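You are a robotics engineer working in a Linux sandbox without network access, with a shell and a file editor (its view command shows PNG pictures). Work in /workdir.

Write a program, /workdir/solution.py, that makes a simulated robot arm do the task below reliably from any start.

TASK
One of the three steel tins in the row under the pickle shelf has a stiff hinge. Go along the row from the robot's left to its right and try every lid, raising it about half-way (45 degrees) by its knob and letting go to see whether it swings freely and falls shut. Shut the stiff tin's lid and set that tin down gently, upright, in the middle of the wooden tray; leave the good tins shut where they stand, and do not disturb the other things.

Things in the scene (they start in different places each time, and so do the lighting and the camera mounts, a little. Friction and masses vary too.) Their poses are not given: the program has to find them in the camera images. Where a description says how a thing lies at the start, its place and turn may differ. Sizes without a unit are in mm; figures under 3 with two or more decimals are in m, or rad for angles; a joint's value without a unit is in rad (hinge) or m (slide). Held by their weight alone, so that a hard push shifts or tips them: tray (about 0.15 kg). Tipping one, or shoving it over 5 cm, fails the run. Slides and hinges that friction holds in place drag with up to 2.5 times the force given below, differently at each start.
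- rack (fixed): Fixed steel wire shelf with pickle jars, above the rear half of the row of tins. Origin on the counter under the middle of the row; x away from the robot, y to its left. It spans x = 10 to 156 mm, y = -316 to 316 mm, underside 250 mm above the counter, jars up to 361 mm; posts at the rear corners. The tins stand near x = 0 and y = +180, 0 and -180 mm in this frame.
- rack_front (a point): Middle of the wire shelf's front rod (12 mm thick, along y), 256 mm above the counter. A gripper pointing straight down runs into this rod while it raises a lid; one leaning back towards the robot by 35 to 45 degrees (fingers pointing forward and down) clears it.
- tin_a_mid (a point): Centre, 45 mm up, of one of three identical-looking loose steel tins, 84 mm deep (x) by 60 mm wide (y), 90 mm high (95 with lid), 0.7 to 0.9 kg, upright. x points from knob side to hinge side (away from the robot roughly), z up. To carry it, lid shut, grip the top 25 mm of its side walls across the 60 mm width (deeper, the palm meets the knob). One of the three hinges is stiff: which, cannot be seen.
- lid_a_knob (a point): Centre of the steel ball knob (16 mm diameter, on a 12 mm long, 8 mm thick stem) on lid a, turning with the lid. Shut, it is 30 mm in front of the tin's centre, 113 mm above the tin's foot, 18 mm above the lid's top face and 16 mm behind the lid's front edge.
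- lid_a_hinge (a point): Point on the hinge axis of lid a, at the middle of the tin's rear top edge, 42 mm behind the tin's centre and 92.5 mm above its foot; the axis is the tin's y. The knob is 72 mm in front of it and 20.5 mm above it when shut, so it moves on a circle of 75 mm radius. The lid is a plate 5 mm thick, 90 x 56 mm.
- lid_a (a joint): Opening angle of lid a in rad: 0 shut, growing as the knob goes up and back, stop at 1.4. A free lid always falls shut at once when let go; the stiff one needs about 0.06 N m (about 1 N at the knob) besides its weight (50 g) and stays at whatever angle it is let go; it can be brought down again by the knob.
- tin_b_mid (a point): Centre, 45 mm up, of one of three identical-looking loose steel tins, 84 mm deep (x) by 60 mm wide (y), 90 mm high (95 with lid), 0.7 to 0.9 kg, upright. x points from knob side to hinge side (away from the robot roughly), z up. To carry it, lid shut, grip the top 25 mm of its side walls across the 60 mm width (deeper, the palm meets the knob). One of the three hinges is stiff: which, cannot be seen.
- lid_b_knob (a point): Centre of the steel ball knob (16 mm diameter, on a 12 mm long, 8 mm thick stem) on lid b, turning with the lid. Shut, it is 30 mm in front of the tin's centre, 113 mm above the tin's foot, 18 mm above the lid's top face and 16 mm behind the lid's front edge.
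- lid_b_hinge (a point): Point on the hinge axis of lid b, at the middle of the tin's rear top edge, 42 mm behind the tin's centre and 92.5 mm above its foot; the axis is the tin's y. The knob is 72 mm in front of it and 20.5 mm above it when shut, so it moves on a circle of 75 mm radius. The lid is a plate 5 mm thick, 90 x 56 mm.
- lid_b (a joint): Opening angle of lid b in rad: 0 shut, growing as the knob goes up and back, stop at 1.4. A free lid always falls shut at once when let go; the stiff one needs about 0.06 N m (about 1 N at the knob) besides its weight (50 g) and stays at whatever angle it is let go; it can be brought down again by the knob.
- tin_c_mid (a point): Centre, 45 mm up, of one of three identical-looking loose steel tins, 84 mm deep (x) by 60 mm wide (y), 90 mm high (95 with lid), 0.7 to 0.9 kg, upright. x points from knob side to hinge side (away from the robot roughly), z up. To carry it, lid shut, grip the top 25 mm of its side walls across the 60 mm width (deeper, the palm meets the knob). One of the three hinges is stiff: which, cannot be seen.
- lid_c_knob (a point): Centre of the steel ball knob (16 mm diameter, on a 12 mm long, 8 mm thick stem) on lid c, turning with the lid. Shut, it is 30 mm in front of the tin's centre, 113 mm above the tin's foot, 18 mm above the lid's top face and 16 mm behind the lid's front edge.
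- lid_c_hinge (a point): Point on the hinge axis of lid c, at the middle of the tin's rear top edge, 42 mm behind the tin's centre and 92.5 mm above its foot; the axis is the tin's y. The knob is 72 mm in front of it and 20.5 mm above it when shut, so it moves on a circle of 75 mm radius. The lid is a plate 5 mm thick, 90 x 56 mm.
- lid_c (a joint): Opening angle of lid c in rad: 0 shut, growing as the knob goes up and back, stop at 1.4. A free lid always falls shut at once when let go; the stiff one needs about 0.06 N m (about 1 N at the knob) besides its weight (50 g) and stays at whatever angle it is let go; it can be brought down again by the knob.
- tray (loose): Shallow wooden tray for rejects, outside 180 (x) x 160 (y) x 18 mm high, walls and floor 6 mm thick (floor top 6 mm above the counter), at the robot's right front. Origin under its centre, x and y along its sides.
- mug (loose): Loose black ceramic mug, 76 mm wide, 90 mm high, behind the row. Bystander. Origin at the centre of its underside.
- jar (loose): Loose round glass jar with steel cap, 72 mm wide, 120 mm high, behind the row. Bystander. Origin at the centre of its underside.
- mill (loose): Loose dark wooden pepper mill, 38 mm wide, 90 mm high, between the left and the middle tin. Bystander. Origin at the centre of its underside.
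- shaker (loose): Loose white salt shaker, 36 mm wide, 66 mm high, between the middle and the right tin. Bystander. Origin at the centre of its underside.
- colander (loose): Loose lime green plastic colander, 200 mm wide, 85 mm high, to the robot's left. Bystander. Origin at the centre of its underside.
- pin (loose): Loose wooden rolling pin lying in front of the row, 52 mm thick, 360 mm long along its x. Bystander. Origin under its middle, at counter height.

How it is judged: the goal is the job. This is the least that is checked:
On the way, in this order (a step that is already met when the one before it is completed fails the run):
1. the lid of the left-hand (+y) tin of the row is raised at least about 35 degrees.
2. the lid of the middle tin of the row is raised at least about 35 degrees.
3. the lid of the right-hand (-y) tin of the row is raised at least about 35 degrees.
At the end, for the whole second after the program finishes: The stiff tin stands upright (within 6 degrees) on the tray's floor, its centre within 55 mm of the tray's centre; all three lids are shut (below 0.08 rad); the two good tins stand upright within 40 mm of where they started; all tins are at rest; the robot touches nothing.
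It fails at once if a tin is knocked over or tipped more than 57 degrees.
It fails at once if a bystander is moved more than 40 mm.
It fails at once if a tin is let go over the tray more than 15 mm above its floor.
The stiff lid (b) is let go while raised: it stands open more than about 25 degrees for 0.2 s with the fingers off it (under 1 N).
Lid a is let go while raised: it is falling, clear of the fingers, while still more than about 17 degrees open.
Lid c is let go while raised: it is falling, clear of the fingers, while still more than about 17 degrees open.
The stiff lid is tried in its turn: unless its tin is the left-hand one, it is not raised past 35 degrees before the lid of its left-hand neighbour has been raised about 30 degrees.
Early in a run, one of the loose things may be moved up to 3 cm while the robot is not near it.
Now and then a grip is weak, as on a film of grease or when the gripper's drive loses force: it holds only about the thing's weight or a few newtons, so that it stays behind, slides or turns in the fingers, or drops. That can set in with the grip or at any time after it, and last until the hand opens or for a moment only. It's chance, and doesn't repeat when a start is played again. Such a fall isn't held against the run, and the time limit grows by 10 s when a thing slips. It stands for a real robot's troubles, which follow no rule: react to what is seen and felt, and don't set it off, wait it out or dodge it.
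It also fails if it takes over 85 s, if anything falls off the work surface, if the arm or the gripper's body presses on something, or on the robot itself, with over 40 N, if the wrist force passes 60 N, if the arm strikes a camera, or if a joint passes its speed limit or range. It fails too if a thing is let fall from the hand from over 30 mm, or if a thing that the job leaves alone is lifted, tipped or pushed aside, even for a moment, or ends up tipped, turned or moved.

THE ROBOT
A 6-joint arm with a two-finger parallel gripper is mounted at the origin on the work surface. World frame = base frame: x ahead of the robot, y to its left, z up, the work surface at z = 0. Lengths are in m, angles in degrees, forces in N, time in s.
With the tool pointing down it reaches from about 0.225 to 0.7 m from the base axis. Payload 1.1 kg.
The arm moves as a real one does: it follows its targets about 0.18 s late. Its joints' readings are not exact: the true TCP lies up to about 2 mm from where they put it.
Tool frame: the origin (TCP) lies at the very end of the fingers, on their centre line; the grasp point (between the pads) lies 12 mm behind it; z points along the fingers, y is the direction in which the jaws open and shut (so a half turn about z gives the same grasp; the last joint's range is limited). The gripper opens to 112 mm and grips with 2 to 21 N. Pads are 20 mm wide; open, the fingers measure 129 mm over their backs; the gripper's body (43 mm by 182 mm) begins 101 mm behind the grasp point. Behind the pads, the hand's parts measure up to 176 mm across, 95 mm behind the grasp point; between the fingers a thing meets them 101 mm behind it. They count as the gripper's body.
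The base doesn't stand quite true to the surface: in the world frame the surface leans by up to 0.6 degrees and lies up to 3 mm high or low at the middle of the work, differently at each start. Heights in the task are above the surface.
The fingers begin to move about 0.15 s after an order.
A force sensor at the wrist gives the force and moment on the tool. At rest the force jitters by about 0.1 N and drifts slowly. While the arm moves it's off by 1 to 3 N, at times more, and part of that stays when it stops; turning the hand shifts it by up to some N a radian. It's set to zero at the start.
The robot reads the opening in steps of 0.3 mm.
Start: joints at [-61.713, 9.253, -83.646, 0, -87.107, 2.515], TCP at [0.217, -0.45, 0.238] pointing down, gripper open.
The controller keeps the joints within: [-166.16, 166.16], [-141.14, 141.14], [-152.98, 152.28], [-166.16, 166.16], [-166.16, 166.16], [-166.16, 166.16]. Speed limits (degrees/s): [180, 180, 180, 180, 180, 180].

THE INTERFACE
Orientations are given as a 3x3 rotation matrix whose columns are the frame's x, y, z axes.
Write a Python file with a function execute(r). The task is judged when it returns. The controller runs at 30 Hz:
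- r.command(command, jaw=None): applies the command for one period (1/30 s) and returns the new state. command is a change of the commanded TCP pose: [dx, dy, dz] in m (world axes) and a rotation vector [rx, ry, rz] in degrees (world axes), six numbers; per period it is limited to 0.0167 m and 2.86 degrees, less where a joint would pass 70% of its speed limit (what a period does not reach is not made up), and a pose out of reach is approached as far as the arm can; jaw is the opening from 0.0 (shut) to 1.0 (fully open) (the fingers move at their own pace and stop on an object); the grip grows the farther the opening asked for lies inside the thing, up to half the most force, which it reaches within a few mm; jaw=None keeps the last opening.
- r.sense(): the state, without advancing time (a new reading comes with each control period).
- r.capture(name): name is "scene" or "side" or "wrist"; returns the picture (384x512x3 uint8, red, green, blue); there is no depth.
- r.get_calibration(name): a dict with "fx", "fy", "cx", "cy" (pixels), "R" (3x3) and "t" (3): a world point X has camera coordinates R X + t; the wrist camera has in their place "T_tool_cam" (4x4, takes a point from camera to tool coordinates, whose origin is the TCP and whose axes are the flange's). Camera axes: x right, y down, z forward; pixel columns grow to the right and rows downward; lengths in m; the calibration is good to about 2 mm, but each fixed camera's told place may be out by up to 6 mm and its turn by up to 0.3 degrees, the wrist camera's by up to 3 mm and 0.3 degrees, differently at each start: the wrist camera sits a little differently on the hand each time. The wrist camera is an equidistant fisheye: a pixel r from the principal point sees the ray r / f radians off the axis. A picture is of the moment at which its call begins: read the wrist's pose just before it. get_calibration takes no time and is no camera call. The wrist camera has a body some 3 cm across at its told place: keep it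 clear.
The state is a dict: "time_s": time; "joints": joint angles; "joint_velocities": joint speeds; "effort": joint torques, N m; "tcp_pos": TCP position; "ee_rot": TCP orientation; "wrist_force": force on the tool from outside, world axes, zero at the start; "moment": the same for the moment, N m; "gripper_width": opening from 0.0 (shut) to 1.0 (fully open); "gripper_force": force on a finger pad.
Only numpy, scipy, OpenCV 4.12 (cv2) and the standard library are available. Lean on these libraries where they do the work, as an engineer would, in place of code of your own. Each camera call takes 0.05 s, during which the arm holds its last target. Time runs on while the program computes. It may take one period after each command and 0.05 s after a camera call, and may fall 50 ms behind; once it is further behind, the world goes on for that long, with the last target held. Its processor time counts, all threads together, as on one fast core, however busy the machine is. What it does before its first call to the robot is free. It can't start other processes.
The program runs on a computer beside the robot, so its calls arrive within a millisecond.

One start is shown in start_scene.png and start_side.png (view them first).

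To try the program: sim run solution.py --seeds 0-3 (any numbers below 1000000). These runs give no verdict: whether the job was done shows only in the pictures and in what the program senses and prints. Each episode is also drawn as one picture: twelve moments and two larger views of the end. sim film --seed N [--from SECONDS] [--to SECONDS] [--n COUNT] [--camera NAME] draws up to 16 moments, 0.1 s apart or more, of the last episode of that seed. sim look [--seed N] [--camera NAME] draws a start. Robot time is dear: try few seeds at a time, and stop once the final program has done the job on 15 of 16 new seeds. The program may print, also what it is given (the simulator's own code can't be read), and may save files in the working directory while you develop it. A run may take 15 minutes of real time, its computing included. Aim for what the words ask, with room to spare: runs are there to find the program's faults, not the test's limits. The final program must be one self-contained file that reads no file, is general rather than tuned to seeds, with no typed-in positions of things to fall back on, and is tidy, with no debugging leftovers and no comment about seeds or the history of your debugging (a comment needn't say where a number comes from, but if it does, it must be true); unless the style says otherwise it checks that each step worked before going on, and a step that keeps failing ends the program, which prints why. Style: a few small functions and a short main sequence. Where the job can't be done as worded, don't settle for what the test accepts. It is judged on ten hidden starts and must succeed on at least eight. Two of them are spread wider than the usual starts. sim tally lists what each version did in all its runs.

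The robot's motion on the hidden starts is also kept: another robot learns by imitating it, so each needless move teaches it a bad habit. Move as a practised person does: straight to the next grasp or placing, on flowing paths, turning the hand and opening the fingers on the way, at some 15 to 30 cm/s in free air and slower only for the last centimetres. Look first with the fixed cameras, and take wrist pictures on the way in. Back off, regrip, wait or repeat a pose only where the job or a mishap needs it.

View /workdir/start_scene.png

View /workdir/start_side.png

```bash
cd /workdir; ls -la; sim --help; sim run --help; sim look --help; sim film --help; nproc; python3 -V
```

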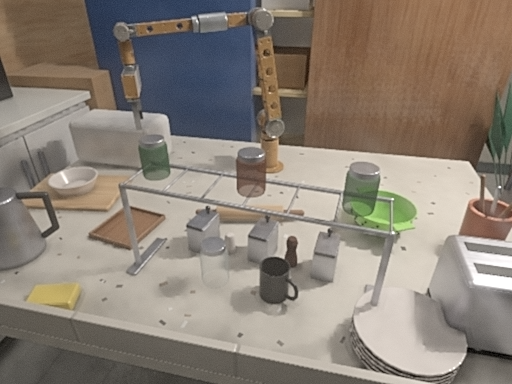

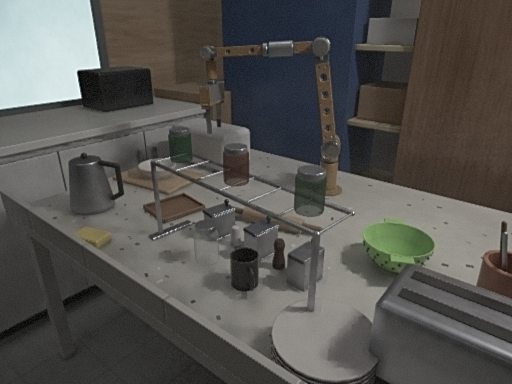

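```text
total 560
drwxr-xr-x  3 agent agent   4096 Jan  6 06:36 .
drwxr-xr-x 23 root  root    4096 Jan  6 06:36 ..
drwxr-xr-x  2 agent agent   4096 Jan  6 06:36 pics
-rw-r--r--  1 agent agent 281435 Jan  1  1970 start_scene.png
-rw-r--r--  1 agent agent 275111 Jan  1  1970 start_side.png
usage: sim [-h] {run,look,film,tally} ...

positional arguments:
  {run,look,film,tally}

options:
  -h, --help            show this help message and exit
usage: sim run [-h] [--seeds SEEDS] [--film] program

positional arguments:
  program

options:
  -h, --help     show this help message and exit
  --seeds SEEDS
  --film
usage: sim look [-h] [--seed SEED] [--camera CAMERA]

options:
  -h, --help       show this help message and exit
  --seed SEED
  --camera CAMERA
usage: sim film [-h] [--seed SEED] [--from START] [--to STOP] [--n N]
                [--camera CAMERA]

options:
  -h, --help       show this help message and exit
  --seed SEED
  --from START
  --to STOP
  --n N
  --camera CAMERA
4
Python 3.13.15
```

```bash
cd /workdir; sim run probe.py --seeds 1-7 | grep -v '^    ' ; cat > v.py <<'E'
import pickle,cv2,numpy as np
for n in ('scene','side','wrist'):
    ims=[pickle.load(open(f'd/p{k}.pkl','rb'))[n][0][...,::-1] for k in range(8)]
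    ims.append(ims[0]*0)
    cv2.imwrite(f'pics/all_{n}.png',np.vstack([np.hstack(ims[i*3:i*3+3]) for i in range(3)]))
p=pickle.load(open('d/p0.pkl','rb'))
cv2.imwrite('pics/z.png',np.vstack([cv2.resize(p[n][0][130:320,70:400,::-1],None,fx=4,fy=4,interpolation=cv2.INTER_CUBIC) for n in ('scene','side')]))
E
python3 v.py
```

View /workdir/pics/all_scene.png

View /workdir/pics/all_side.png

View /workdir/pics/all_wrist.png

View /workdir/pics/z.png

```text
seed 1: ran (1.45 s)
  peaks (forces smoothed over 0.04 s; joint_speed as a share of its limit): {'wrist_N': 0.08, 'joint_speed': 0.0}
  printed:
seed 2: ran (1.45 s)
  peaks (forces smoothed over 0.04 s; joint_speed as a share of its limit): {'wrist_N': 0.09, 'joint_speed': 0.0}
  printed:
seed 3: ran (1.45 s)
  peaks (forces smoothed over 0.04 s; joint_speed as a share of its limit): {'wrist_N': 0.09, 'joint_speed': 0.0}
  printed:
seed 4: ran (1.45 s)
  peaks (forces smoothed over 0.04 s; joint_speed as a share of its limit): {'wrist_N': 0.05, 'joint_speed': 0.0}
  printed:
seed 5: ran (1.45 s)
  peaks (forces smoothed over 0.04 s; joint_speed as a share of its limit): {'wrist_N': 0.04, 'joint_speed': 0.0}
  printed:
seed 6: ran (1.45 s)
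  peaks (forces smoothed over 0.04 s; joint_speed as a share of its limit): {'wrist_N': 0.06, 'joint_speed': 0.0}
  printed:
seed 7: ran (1.45 s)
  peaks (forces smoothed over 0.04 s; joint_speed as a share of its limit): {'wrist_N': 0.08, 'joint_speed': 0.0}
  printed:
7 run
```

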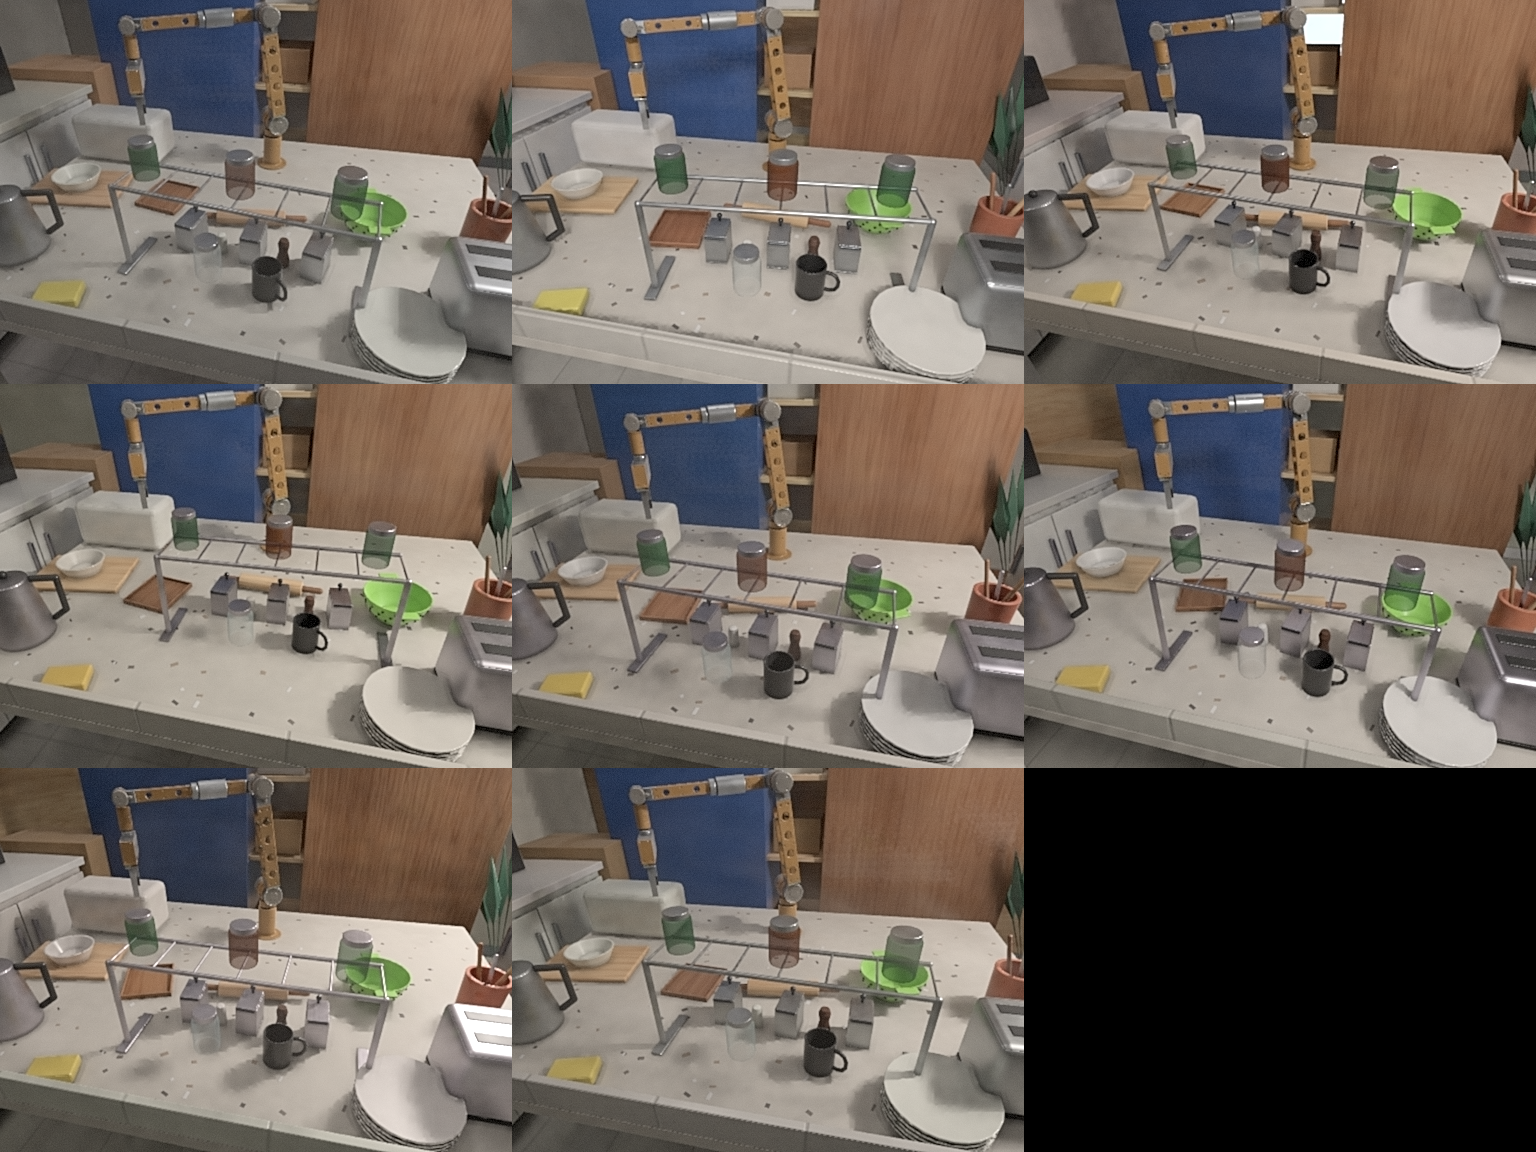

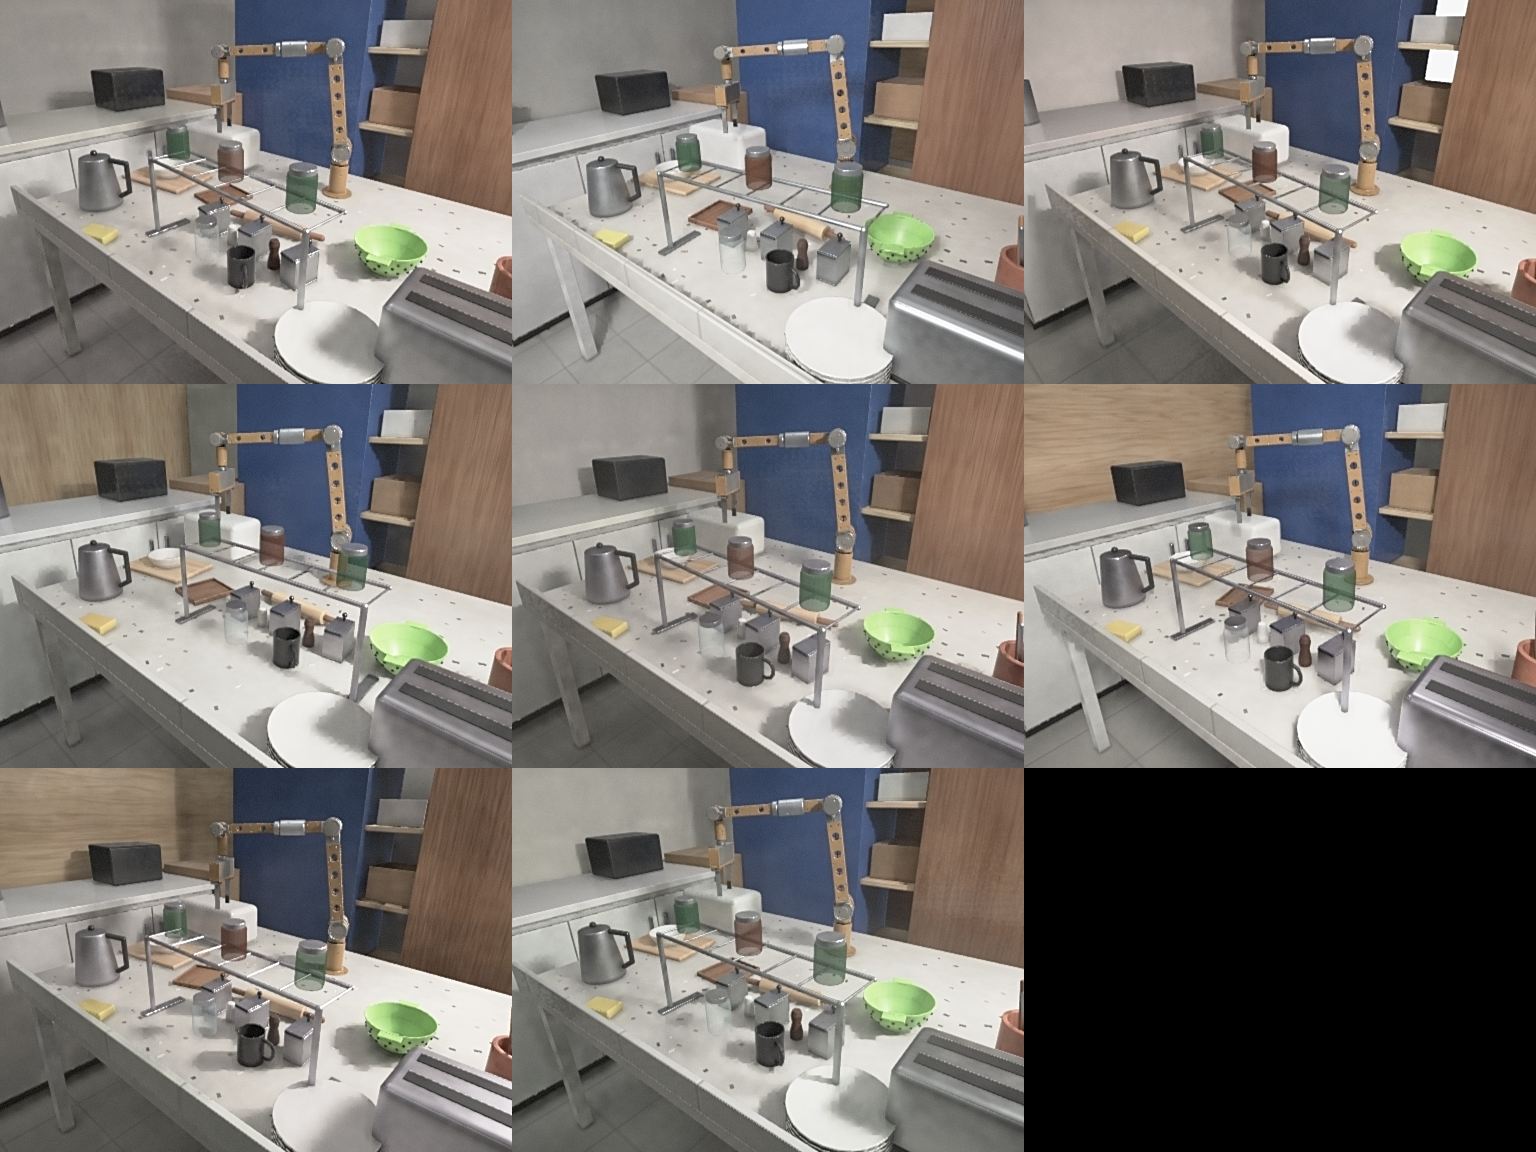

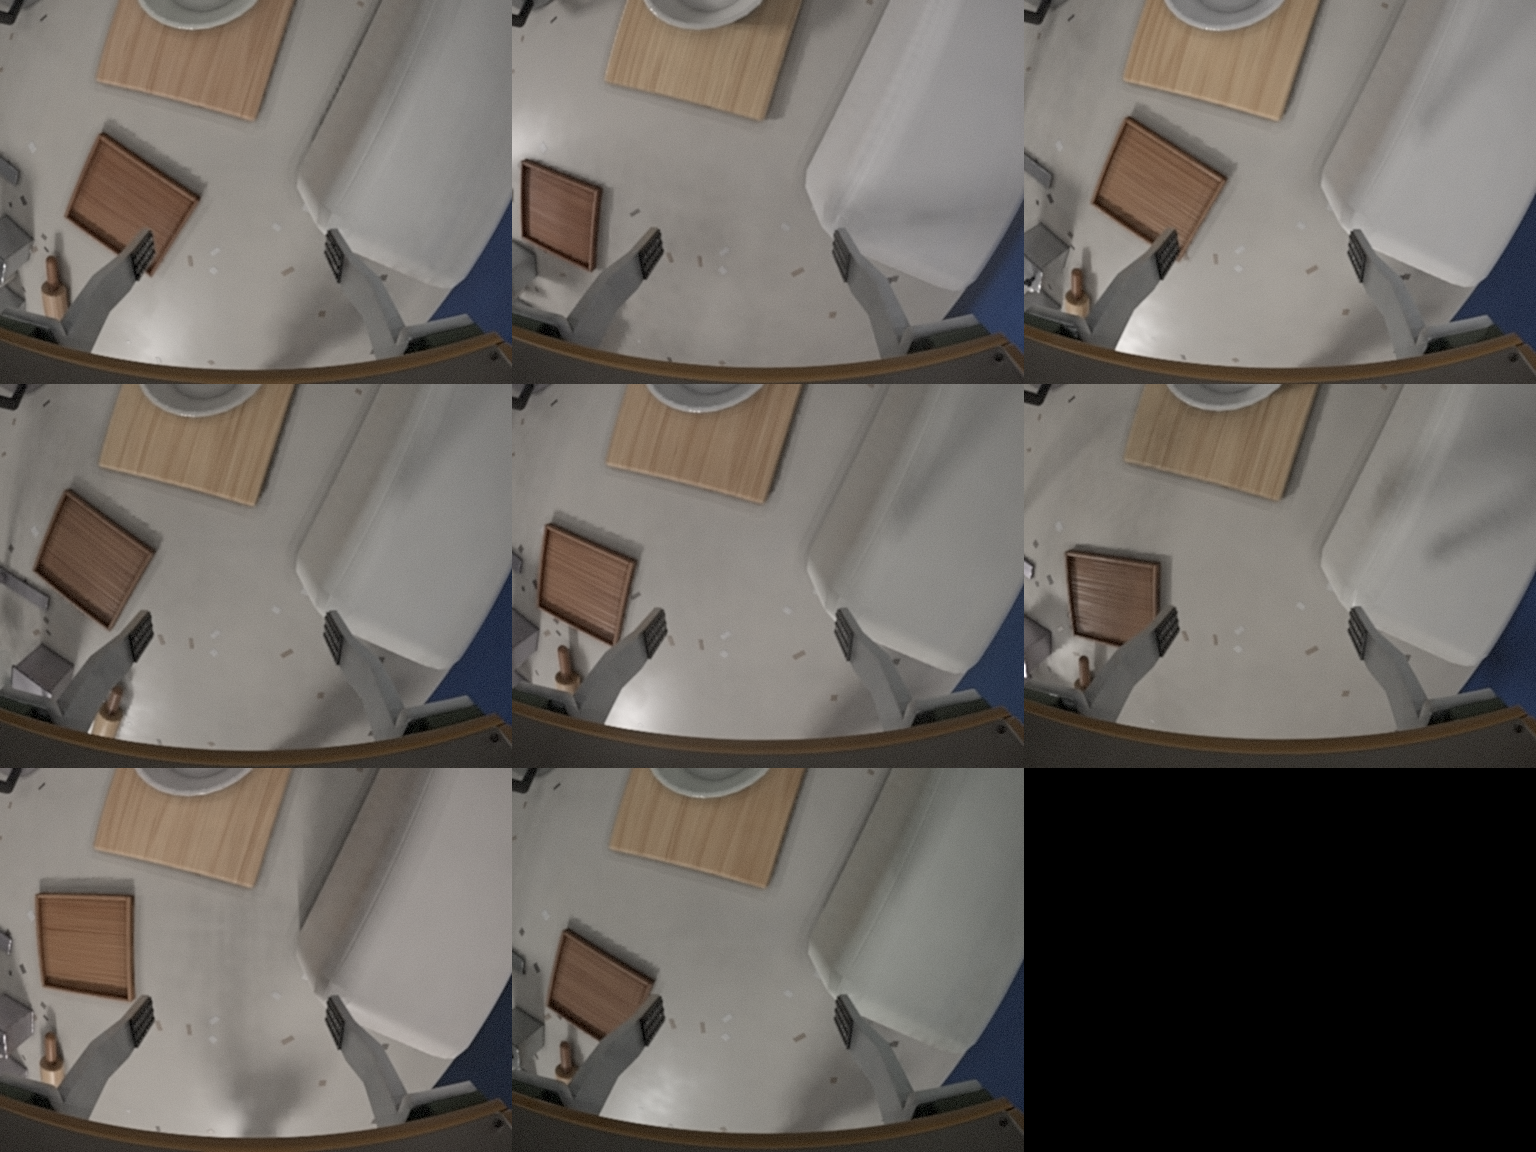

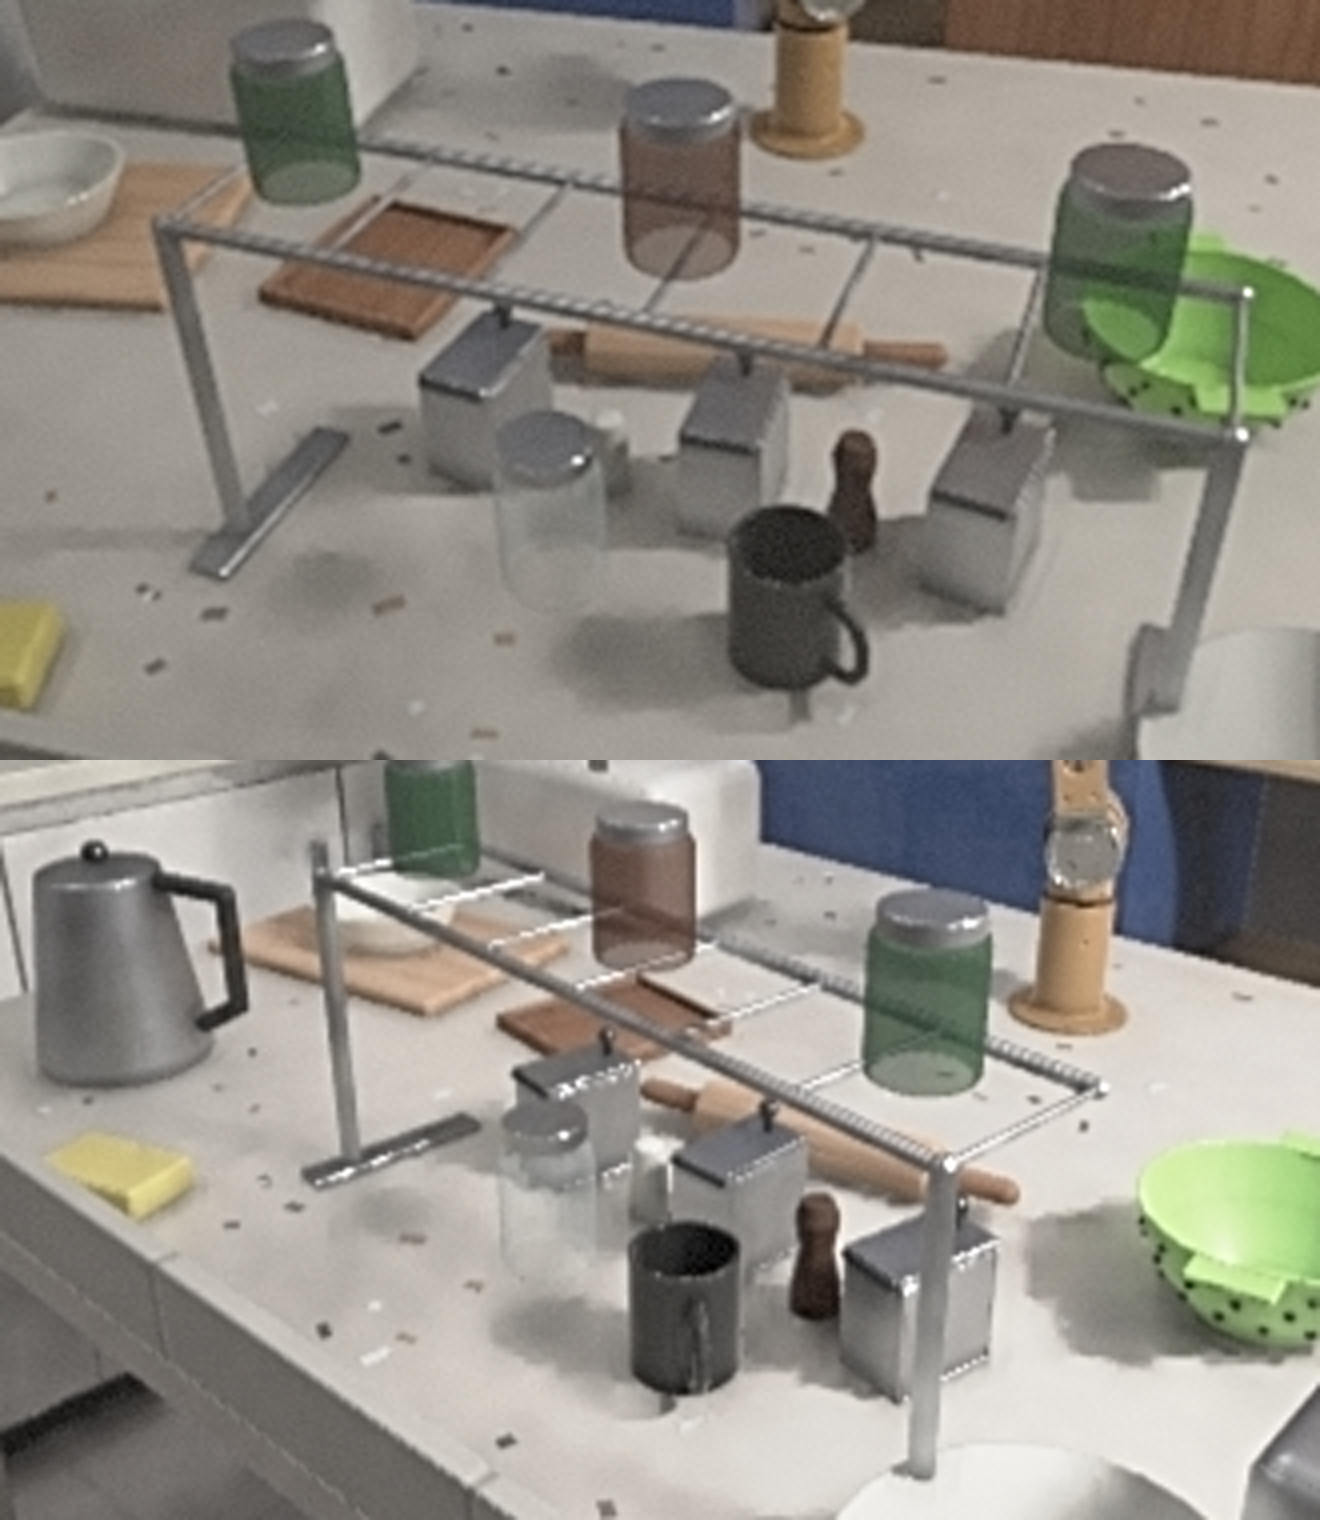

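```bash
cd /workdir; cat > tri.py <<'E'
import pickle,cv2,numpy as np
np.set_printoptions(precision=4,suppress=True)
p=pickle.load(open('d/p0.pkl','rb'))
def P(n):
    c=p[n][1];K=np.array([[c['fx'],0,c['cx']],[0,c['fy'],c['cy']],[0,0,1]]);return K@np.c_[c['R'],c['t']]
def tri(a,b):
    a=np.array([70+(a[0]+.5)/4-.5,130+(a[1]+.5)/4-.5]);b=np.array([70+(b[0]+.5)/4-.5,130+(b[1]-760+.5)/4-.5])
    X=cv2.triangulatePoints(P('scene'),P('side'),a,b)[:,0];X/=X[3]
    e=[(P(n)@X)[:2]/(P(n)@X)[2]-u for n,u in(('scene',a),('side',b))]
    return X[:3],np.array(e).ravel()
for n,a,b in [('rr',(168,227),(325,877)),('rl',(1240,435),(947,1163)),('fl',(1247,292),(1100,1087)),('jarmid top',(682,103),(645,818)),('jarL top',(1132,172),(935,910)),('jarL bot',(1105,335),(925,1075)),('knob b',(745,352),(768,1110)),('knob c',(503,305),(607,1037)),('pin end',(945,355),(1015,1192)),('pin end',(550,343),(645,1090)),('post foot',(235,525),(350,1158)),('foot',(335,435),(470,1120)),('foot',(205,570),(312,1180)),('mill',(855,440),(818,1200)),('tray',(262,293),(500,1020))]:
    print(n,*tri(a,b))
for k in range(8):
    p=pickle.load(open(f'd/p{k}.pkl','rb'))
    print([-p[n][1]['R'].T@p[n][1]['t'] for n in('scene','side')],p['wrist'][1]['T_tool_cam'][:3,3],p['wrist'][1]['fx'],p['s']['tcp_pos'],p['s']['joints'])
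E
python3 tri.py
```

```text
rr [ 0.7032 -0.2736  0.2564] [-0.3511  1.3682  0.4918 -0.8606]
rl [0.7658 0.346  0.2661] [-0.5033  2.037   0.8719 -1.6179]
fl [0.6341 0.3585 0.2663] [-0.4934  2.0963  0.8381 -1.7674]
jarmid top [0.6688 0.0404 0.3612] [-0.4415  1.8589  0.6069 -1.3359]
jarL top [0.6924 0.2794 0.3639] [-0.4412  1.8598  0.6528 -1.4778]
jarL bot [0.6934 0.2815 0.2667] [-0.2961  1.1751  0.4815 -0.9293]
knob b [0.5543 0.0553 0.1157] [-0.3688  1.4936  0.6243 -1.1288]
knob c [ 0.5412 -0.1305  0.1147] [-0.4486  1.8481  0.7268 -1.3191]
pin end [0.4095 0.1893 0.0362] [-0.2518  1.0055  0.4486 -0.8305]
pin end [ 0.5231 -0.1033  0.0702] [-0.5657  2.4266  0.9685 -1.7633]
post foot [ 0.7001 -0.2788  0.0074] [-0.4597  1.7487  0.7751 -1.1131]
foot [ 0.5921 -0.2546  0.0102] [-0.2902  1.0963  0.4783 -0.7357]
foot [ 0.7363 -0.2824 -0.0011] [-0.3896  1.4413  0.6575 -0.8989]
mill [0.6025 0.1427 0.0929] [-0.3224  1.2675  0.5693 -0.9718]
tray [ 0.4316 -0.4028  0.0121] [-0.3041  1.1782  0.475  -0.8058]
[array([1.3455, 0.2195, 0.7047]), array([1.3306, 0.6942, 0.6225])] [ 0.0823  0.0126 -0.1725] 297.3186396354542 [ 0.2186 -0.4481  0.2355] [-61.5738   9.2529 -84.0239   0.1657 -86.9508   2.5133]
[array([1.3536, 0.2024, 0.6557]), array([1.3352, 0.7123, 0.6235])] [ 0.0823  0.0126 -0.1725] 297.3186396354542 [ 0.2164 -0.4492  0.2355] [-61.8534   9.2539 -84.0256   0.1612 -86.9464   2.5233]
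[array([1.3635, 0.2249, 0.6892]), array([1.3252, 0.7113, 0.658 ])] [ 0.0823  0.0126 -0.1725] 297.3186396354542 [ 0.2186 -0.448   0.2355] [-61.5696   9.254  -84.0248   0.1656 -86.9689   2.5075]
[array([1.357 , 0.2122, 0.6947]), array([1.3039, 0.7197, 0.6244])] [ 0.0823  0.0126 -0.1725] 297.3186396354542 [ 0.2197 -0.45    0.2383] [-61.5673   9.2534 -83.6505   0.1648 -86.9468   2.457 ]
[array([1.3655, 0.2405, 0.6855]), array([1.3495, 0.6859, 0.6422])] [ 0.0823  0.0126 -0.1725] 297.3186396354542 [ 0.2165 -0.4492  0.2355] [-61.8536   9.2541 -84.0254   0.1615 -86.9297   2.4962]
[array([1.3518, 0.2054, 0.6875]), array([1.3132, 0.7031, 0.6409])] [ 0.0823  0.0126 -0.1725] 297.3186396354542 [ 0.2183 -0.4475  0.2355] [-61.5719   9.2528 -84.0251   0.1634 -87.0594   2.5152]
[array([1.352 , 0.2165, 0.6905]), array([1.3351, 0.6971, 0.6273])] [ 0.0823  0.0126 -0.1725] 297.3186396354542 [ 0.2164 -0.4491  0.2355] [-61.8556   9.2526 -84.0254   0.1647 -86.9663   2.5124]
[array([1.3365, 0.2009, 0.6687]), array([1.309 , 0.6881, 0.6471])] [ 0.0823  0.0126 -0.1725] 297.3186396354542 [ 0.2187 -0.4482  0.2355] [-61.5728   9.2542 -84.0258   0.1609 -86.9333   2.5065]
```

```bash
cd /workdir; mkdir -p e; cat > probe2.py <<'E'
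import numpy as np, cv2, pickle, os
from scipy.spatial.transform import Rotation as Ro
def hand(yaw,lean):
    return Ro.from_euler('ZY',[yaw,180-lean],degrees=True)*Ro.from_euler('z',180,degrees=True)
def execute(r):
    s=r.sense(); log=[]; pics=[]
    cal={n:r.get_calibration(n) for n in ('scene','side','wrist')}
    def snap(n='wrist'):
        s=r.sense(); pics.append((n,s,r.capture(n)))
    for n in cal: snap(n)
    st={'p':s['tcp_pos'].copy(),'R':Ro.from_matrix(s['ee_rot'])}
    def step(p,R,jaw=None):
        s=r.command(np.r_[p-st['p'],(R*st['R'].inv()).as_rotvec(degrees=True)],jaw)
        st['p'],st['R']=p,R; log.append((p,R.as_matrix(),jaw,s))
    def go(p,R,T,jaw=None,bulge=np.zeros(3),hold=15):
        p0,R0=st['p'],st['R']; w=(R*R0.inv()).as_rotvec(); n=int(T*30)
        for i in range(1,n+1):
            u=i/n; u=u*u*(3-2*u)
            step(p0+u*(np.array(p)-p0)+4*u*(1-u)*bulge,Ro.from_rotvec(w*u)*R0,jaw)
        for i in range(hold): step(st['p'],st['R'],jaw)
        snap()
    go([.45,.19,.22],hand(0,40),3.5,.35,np.array([.07,-.03,0]))
    go([.48,.19,.17],hand(0,40),.7,.35)
    go([.48,.0,.17],hand(0,40),1.2,.14)
    go([.47,-.17,.17],hand(0,40),1.2,0.)
    go([.36,-.3,.17],hand(-30,40),1.5,.8)
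    snap('scene');snap('side')
    k=len(os.listdir('/workdir/e'))
    pickle.dump((cal,log,pics),open(f'/workdir/e/p{k}.pkl','wb'))
E
python3 -c "
from probe2 import *
print(hand(-64,0).as_matrix(),hand(0,40).as_matrix())"; sim run probe2.py --seeds 0-1; ls pics
```

```text
[[ 4.38371147e-01 -8.98794046e-01  5.36849822e-17]
 [-8.98794046e-01 -4.38371147e-01 -1.10070525e-16]
 [ 1.22464680e-16  1.23259516e-32 -1.00000000e+00]] [[ 7.66044443e-01  9.38133875e-17  6.42787610e-01]
 [ 1.22464680e-16 -1.00000000e+00  6.16297582e-33]
 [ 6.42787610e-01  7.87187789e-17 -7.66044443e-01]]
seed 0: ran (12.4 s)
  peaks (forces smoothed over 0.04 s; joint_speed as a share of its limit): {'wrist_N': 1.04, 'joint_speed': 0.4}
seed 1: ran (12.4 s)
  peaks (forces smoothed over 0.04 s; joint_speed as a share of its limit): {'wrist_N': 1.05, 'joint_speed': 0.4}
seed 0 drawn, picture: /workdir/pics/film_10_0.png
seed 1 drawn, picture: /workdir/pics/film_10_1.png
2 run
all_scene.png
all_side.png
all_wrist.png
film_10_0.png
film_10_1.png
look_1.png
look_2.png
z.png
```

```bash
cd /workdir; cat > v2.py <<'E'
import pickle,cv2,numpy as np
from scipy.spatial.transform import Rotation as Ro
np.set_printoptions(precision=4,suppress=True,linewidth=200)
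ims=[]
for k in range(2):
    cal,log,pics=pickle.load(open(f'e/p{k}.pkl','rb'))
    ims+=[p[2][...,::-1] for p in pics[3:9]]
    if k==0:
      for p,R,j,s in log[::8]:
        print(round(s['time_s'],2),p,(s['tcp_pos']-p)*1000,Ro.from_matrix(s['ee_rot']@R.T).as_rotvec(degrees=True).round(1),s['joints'].round(0),s['wrist_force'].round(1),round(s['gripper_width'],3))
cv2.imwrite('pics/z.png',np.vstack([np.hstack(ims[i*3:i*3+3]) for i in range(4)]))
E
python3 v2.py
```

View /workdir/pics/z.png

View /workdir/pics/film_10_0.png

```text
0.18 [ 0.2188 -0.4479  0.2355] [-0.1632 -0.1205 -0.0105] [ 0.  0. -0.] [-62.   9. -84.   0. -87.   3.] [0.  0.1 0. ] 1.0
0.45 [ 0.2291 -0.4372  0.2352] [-10.0439 -10.5203   2.4936] [ 0.1  0.5 -1.2] [-62.   9. -84.   0. -87.   3.] [ 0.1 -0.1  0.4] 0.871
0.72 [ 0.2531 -0.4111  0.2344] [-18.1063 -19.8163   3.5169] [ 0.5  1.2 -2.3] [-59.   7. -86.   1. -85.   3.] [-1.1 -1.  -0.1] 0.551
0.98 [ 0.2861 -0.3715  0.2333] [-22.8414 -27.7524   3.8839] [ 0.9  1.8 -3.1] [-55.   3. -90.   2. -83.   3.] [-1.2 -0.9 -1.2] 0.354
1.25 [ 0.3231 -0.3201  0.2319] [-25.0318 -35.1997   4.2007] [ 1.2  2.2 -3.8] [-49.  -2. -95.   3. -79.   4.] [-0.6  0.1  0. ] 0.349
1.52 [ 0.3596 -0.259   0.2302] [-24.5783 -41.4475   4.4183] [ 1.3  2.5 -4.3] [ -41.   -7. -101.    3.  -75.    6.] [ 0.6  1.3 -0.5] 0.349
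1.78 [ 0.3921 -0.1906  0.2285] [-21.5684 -45.6571   4.4841] [ 1.5  2.6 -4.6] [ -32.  -12. -107.    3.  -70.    8.] [-2.3  0.8 -0.8] 0.349
2.05 [ 0.418  -0.1176  0.2267] [-17.3143 -47.9093   4.4048] [ 1.5  2.6 -4.7] [ -20.  -17. -112.    1.  -65.   13.] [1.7 0.4 0.3] 0.349
2.32 [ 0.4363 -0.0436  0.225 ] [-12.6266 -47.6144   4.182 ] [ 1.5  2.6 -4.4] [  -7.  -21. -116.   -3.  -60.   20.] [-1.   1.7  2.1] 0.349
2.58 [0.447  0.0276 0.2234] [ -8.4704 -45.9545   3.871 ] [ 1.4  2.4 -4.1] [   6.  -23. -120.   -9.  -55.   29.] [-1.  -0.2  0.2] 0.349
2.85 [0.4515 0.0914 0.2221] [ -5.1019 -41.3079   4.5103] [ 1.3  1.9 -3.6] [  18.  -23. -122.  -17.  -52.   38.] [ 0.3 -1.2  0.8] 0.349
3.12 [0.4519 0.143  0.221 ] [ -2.9954 -33.2948   5.0377] [ 1.1  1.4 -2.8] [  28.  -22. -124.  -24.  -49.   47.] [ 0.3  0.3 -0.8] 0.349
3.38 [0.4507 0.1775 0.2203] [ -2.4225 -21.8447   4.9172] [ 0.8  0.8 -1.8] [  36.  -20. -124.  -30.  -48.   54.] [-0.7 -0.2 -1. ] 0.349
3.65 [0.45 0.19 0.22] [-2.5418 -7.9666  3.483 ] [ 0.2  0.1 -0.6] [  40.  -19. -124.  -34.  -48.   58.] [-0.9 -0.  -0.8] 0.349
3.92 [0.45 0.19 0.22] [-2.138  -2.9845  1.7384] [-0.1 -0.1 -0.2] [  40.  -18. -124.  -35.  -47.   58.] [-0.4 -0.1 -0.5] 0.349
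4.23 [0.4502 0.19   0.2197] [-1.7673 -2.683   2.4619] [-0.1 -0.2 -0.2] [  40.  -18. -124.  -35.  -47.   59.] [-0.3 -0.3 -0.2] 0.349
4.5 [0.4618 0.19   0.2003] [-8.4192 -0.5145 19.1064] [ 0.1 -0.4 -0.1] [  40.  -17. -124.  -35.  -46.   59.] [-0.4  0.  -0.2] 0.349
4.77 [0.4771 0.19   0.1748] [-9.8376 -1.2958 19.7357] [ 0.  -0.3 -0.2] [  38.  -14. -125.  -37.  -42.   60.] [-1.3 -1.4 -0.1] 0.349
5.03 [0.48 0.19 0.17] [-1.9359 -3.6698  5.3432] [-0.  -0.2 -0.4] [  37.  -12. -126.  -39.  -39.   62.] [-0.1 -0.3 -0.8] 0.349
5.3 [0.48 0.19 0.17] [-1.1447 -2.1206  3.4054] [-0.  -0.3 -0.2] [  37.  -11. -126.  -39.  -38.   62.] [-0.2 -0.3 -0.4] 0.349
5.62 [0.48 0.18 0.17] [-1.3591  7.938   2.6909] [-0.1 -0.2 -0.1] [  37.  -11. -126.  -39.  -38.   62.] [-0.5  0.6  0. ] 0.345
5.88 [0.48   0.1336 0.17  ] [-1.2901 29.4089  1.8599] [-0.2 -0.1  0. ] [  33.  -13. -127.  -36.  -37.   57.] [-0.3 -0.8  1. ] 0.145
6.15 [0.48   0.0715 0.17  ] [-1.1981 37.9031  1.6855] [-0.3  0.   0.1] [  25.  -18. -130.  -29.  -34.   45.] [-1.1  0.4  0.6] 0.141
6.42 [0.48   0.0188 0.17  ] [-1.4224 30.1659  1.392 ] [-0.3  0.1  0. ] [  14.  -20. -131.  -18.  -32.   26.] [-2.   0.3 -1.1] 0.141
6.68 [0.48 0.   0.17] [-3.0619  4.8444 -0.7118] [-0.2  0.2 -0.5] [   6.  -21. -131.   -8.  -31.   12.] [ 0.8 -0.8  0.3] 0.141
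6.95 [0.48 0.   0.17] [-2.9576 -3.3427 -0.131 ] [-0.1  0.1 -0.4] [   4.  -22. -131.   -6.  -31.    8.] [-0.6 -0.   0.1] 0.141
7.27 [ 0.4799 -0.0015  0.17  ] [-1.4211 -1.1364  2.5296] [-0.1 -0.2 -0.2] [   4.  -22. -131.   -6.  -31.    8.] [-0.6  0.1 -0.4] 0.141
7.53 [ 0.4781 -0.0321  0.17  ] [ 0.3631 21.8553  3.1265] [-0.2 -0.3  0.3] [   2.  -22. -131.   -3.  -31.    4.] [-0.1  0.7 -0.3] 0.011
7.8 [ 0.475 -0.085  0.17 ] [ 1.3811 34.7248  4.2893] [-0.2 -0.4  0.3] [  -6.  -21. -129.    7.  -32.  -11.] [-0.1  1.   0. ] 0.005
8.07 [ 0.4719 -0.1379  0.17  ] [ 1.5962 33.3805  4.3705] [-0.3 -0.3  0.2] [ -17.  -19. -127.   19.  -35.  -30.] [-1.   1.2 -0.3] 0.005
8.33 [ 0.4701 -0.1685  0.17  ] [-0.2257 14.4833  4.4494] [-0.5 -0.3 -0.1] [ -26.  -16. -124.   27.  -38.  -43.] [-0.3 -2.2  0.5] 0.005
8.6 [ 0.47 -0.17  0.17] [-1.269  -1.5058  4.1684] [-0.4 -0.3 -0.1] [ -30.  -15. -123.   30.  -39.  -47.] [-0.3 -0.4 -0.5] 0.005
8.87 [ 0.47 -0.17  0.17] [-1.2542 -2.1168  3.2239] [-0.1 -0.2 -0.1] [ -30.  -14. -123.   30.  -39.  -48.] [-0.5 -0.  -0.4] 0.005
9.18 [ 0.4628 -0.1785  0.17  ] [5.8558 6.4504 3.0996] [ 0.  -0.2  1.6] [ -30.  -14. -123.   30.  -39.  -47.] [-0.4 -0.1 -0.5] 0.061
9.45 [ 0.4415 -0.2037  0.17  ] [14.1201 14.9853  3.719 ] [-0.1 -0.3  3.8] [ -31.  -16. -124.   28.  -39.  -44.] [-0.1  0.2  0.7] 0.372
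9.72 [ 0.4132 -0.2372  0.17  ] [17.6788 19.3364  3.4948] [-0.2 -0.2  5. ] [ -34.  -18. -126.   25.  -37.  -39.] [-1.4 -0.3 -1. ] 0.691
9.98 [ 0.3853 -0.2701  0.17  ] [17.3544 18.8545  3.6608] [-0.1 -0.3  4.7] [ -38.  -21. -128.   21.  -36.  -33.] [-2.   1.1 -1. ] 0.8
10.25 [ 0.3653 -0.2937  0.17  ] [11.6128 12.17    3.6353] [ 0.2 -0.4  2.8] [ -41.  -22. -129.   18.  -35.  -26.] [-1.9  0.5 -0.2] 0.8
10.52 [ 0.36 -0.3   0.17] [0.9413 0.0585 3.261 ] [-0.  -0.3  0.3] [ -43.  -22. -129.   15.  -34.  -23.] [-0.2 -0.3 -0.1] 0.8
10.78 [ 0.36 -0.3   0.17] [-1.1726 -2.1401  3.026 ] [-0.1 -0.2 -0.2] [ -43.  -22. -130.   15.  -34.  -22.] [-0.3 -0.2 -0.1] 0.8
```

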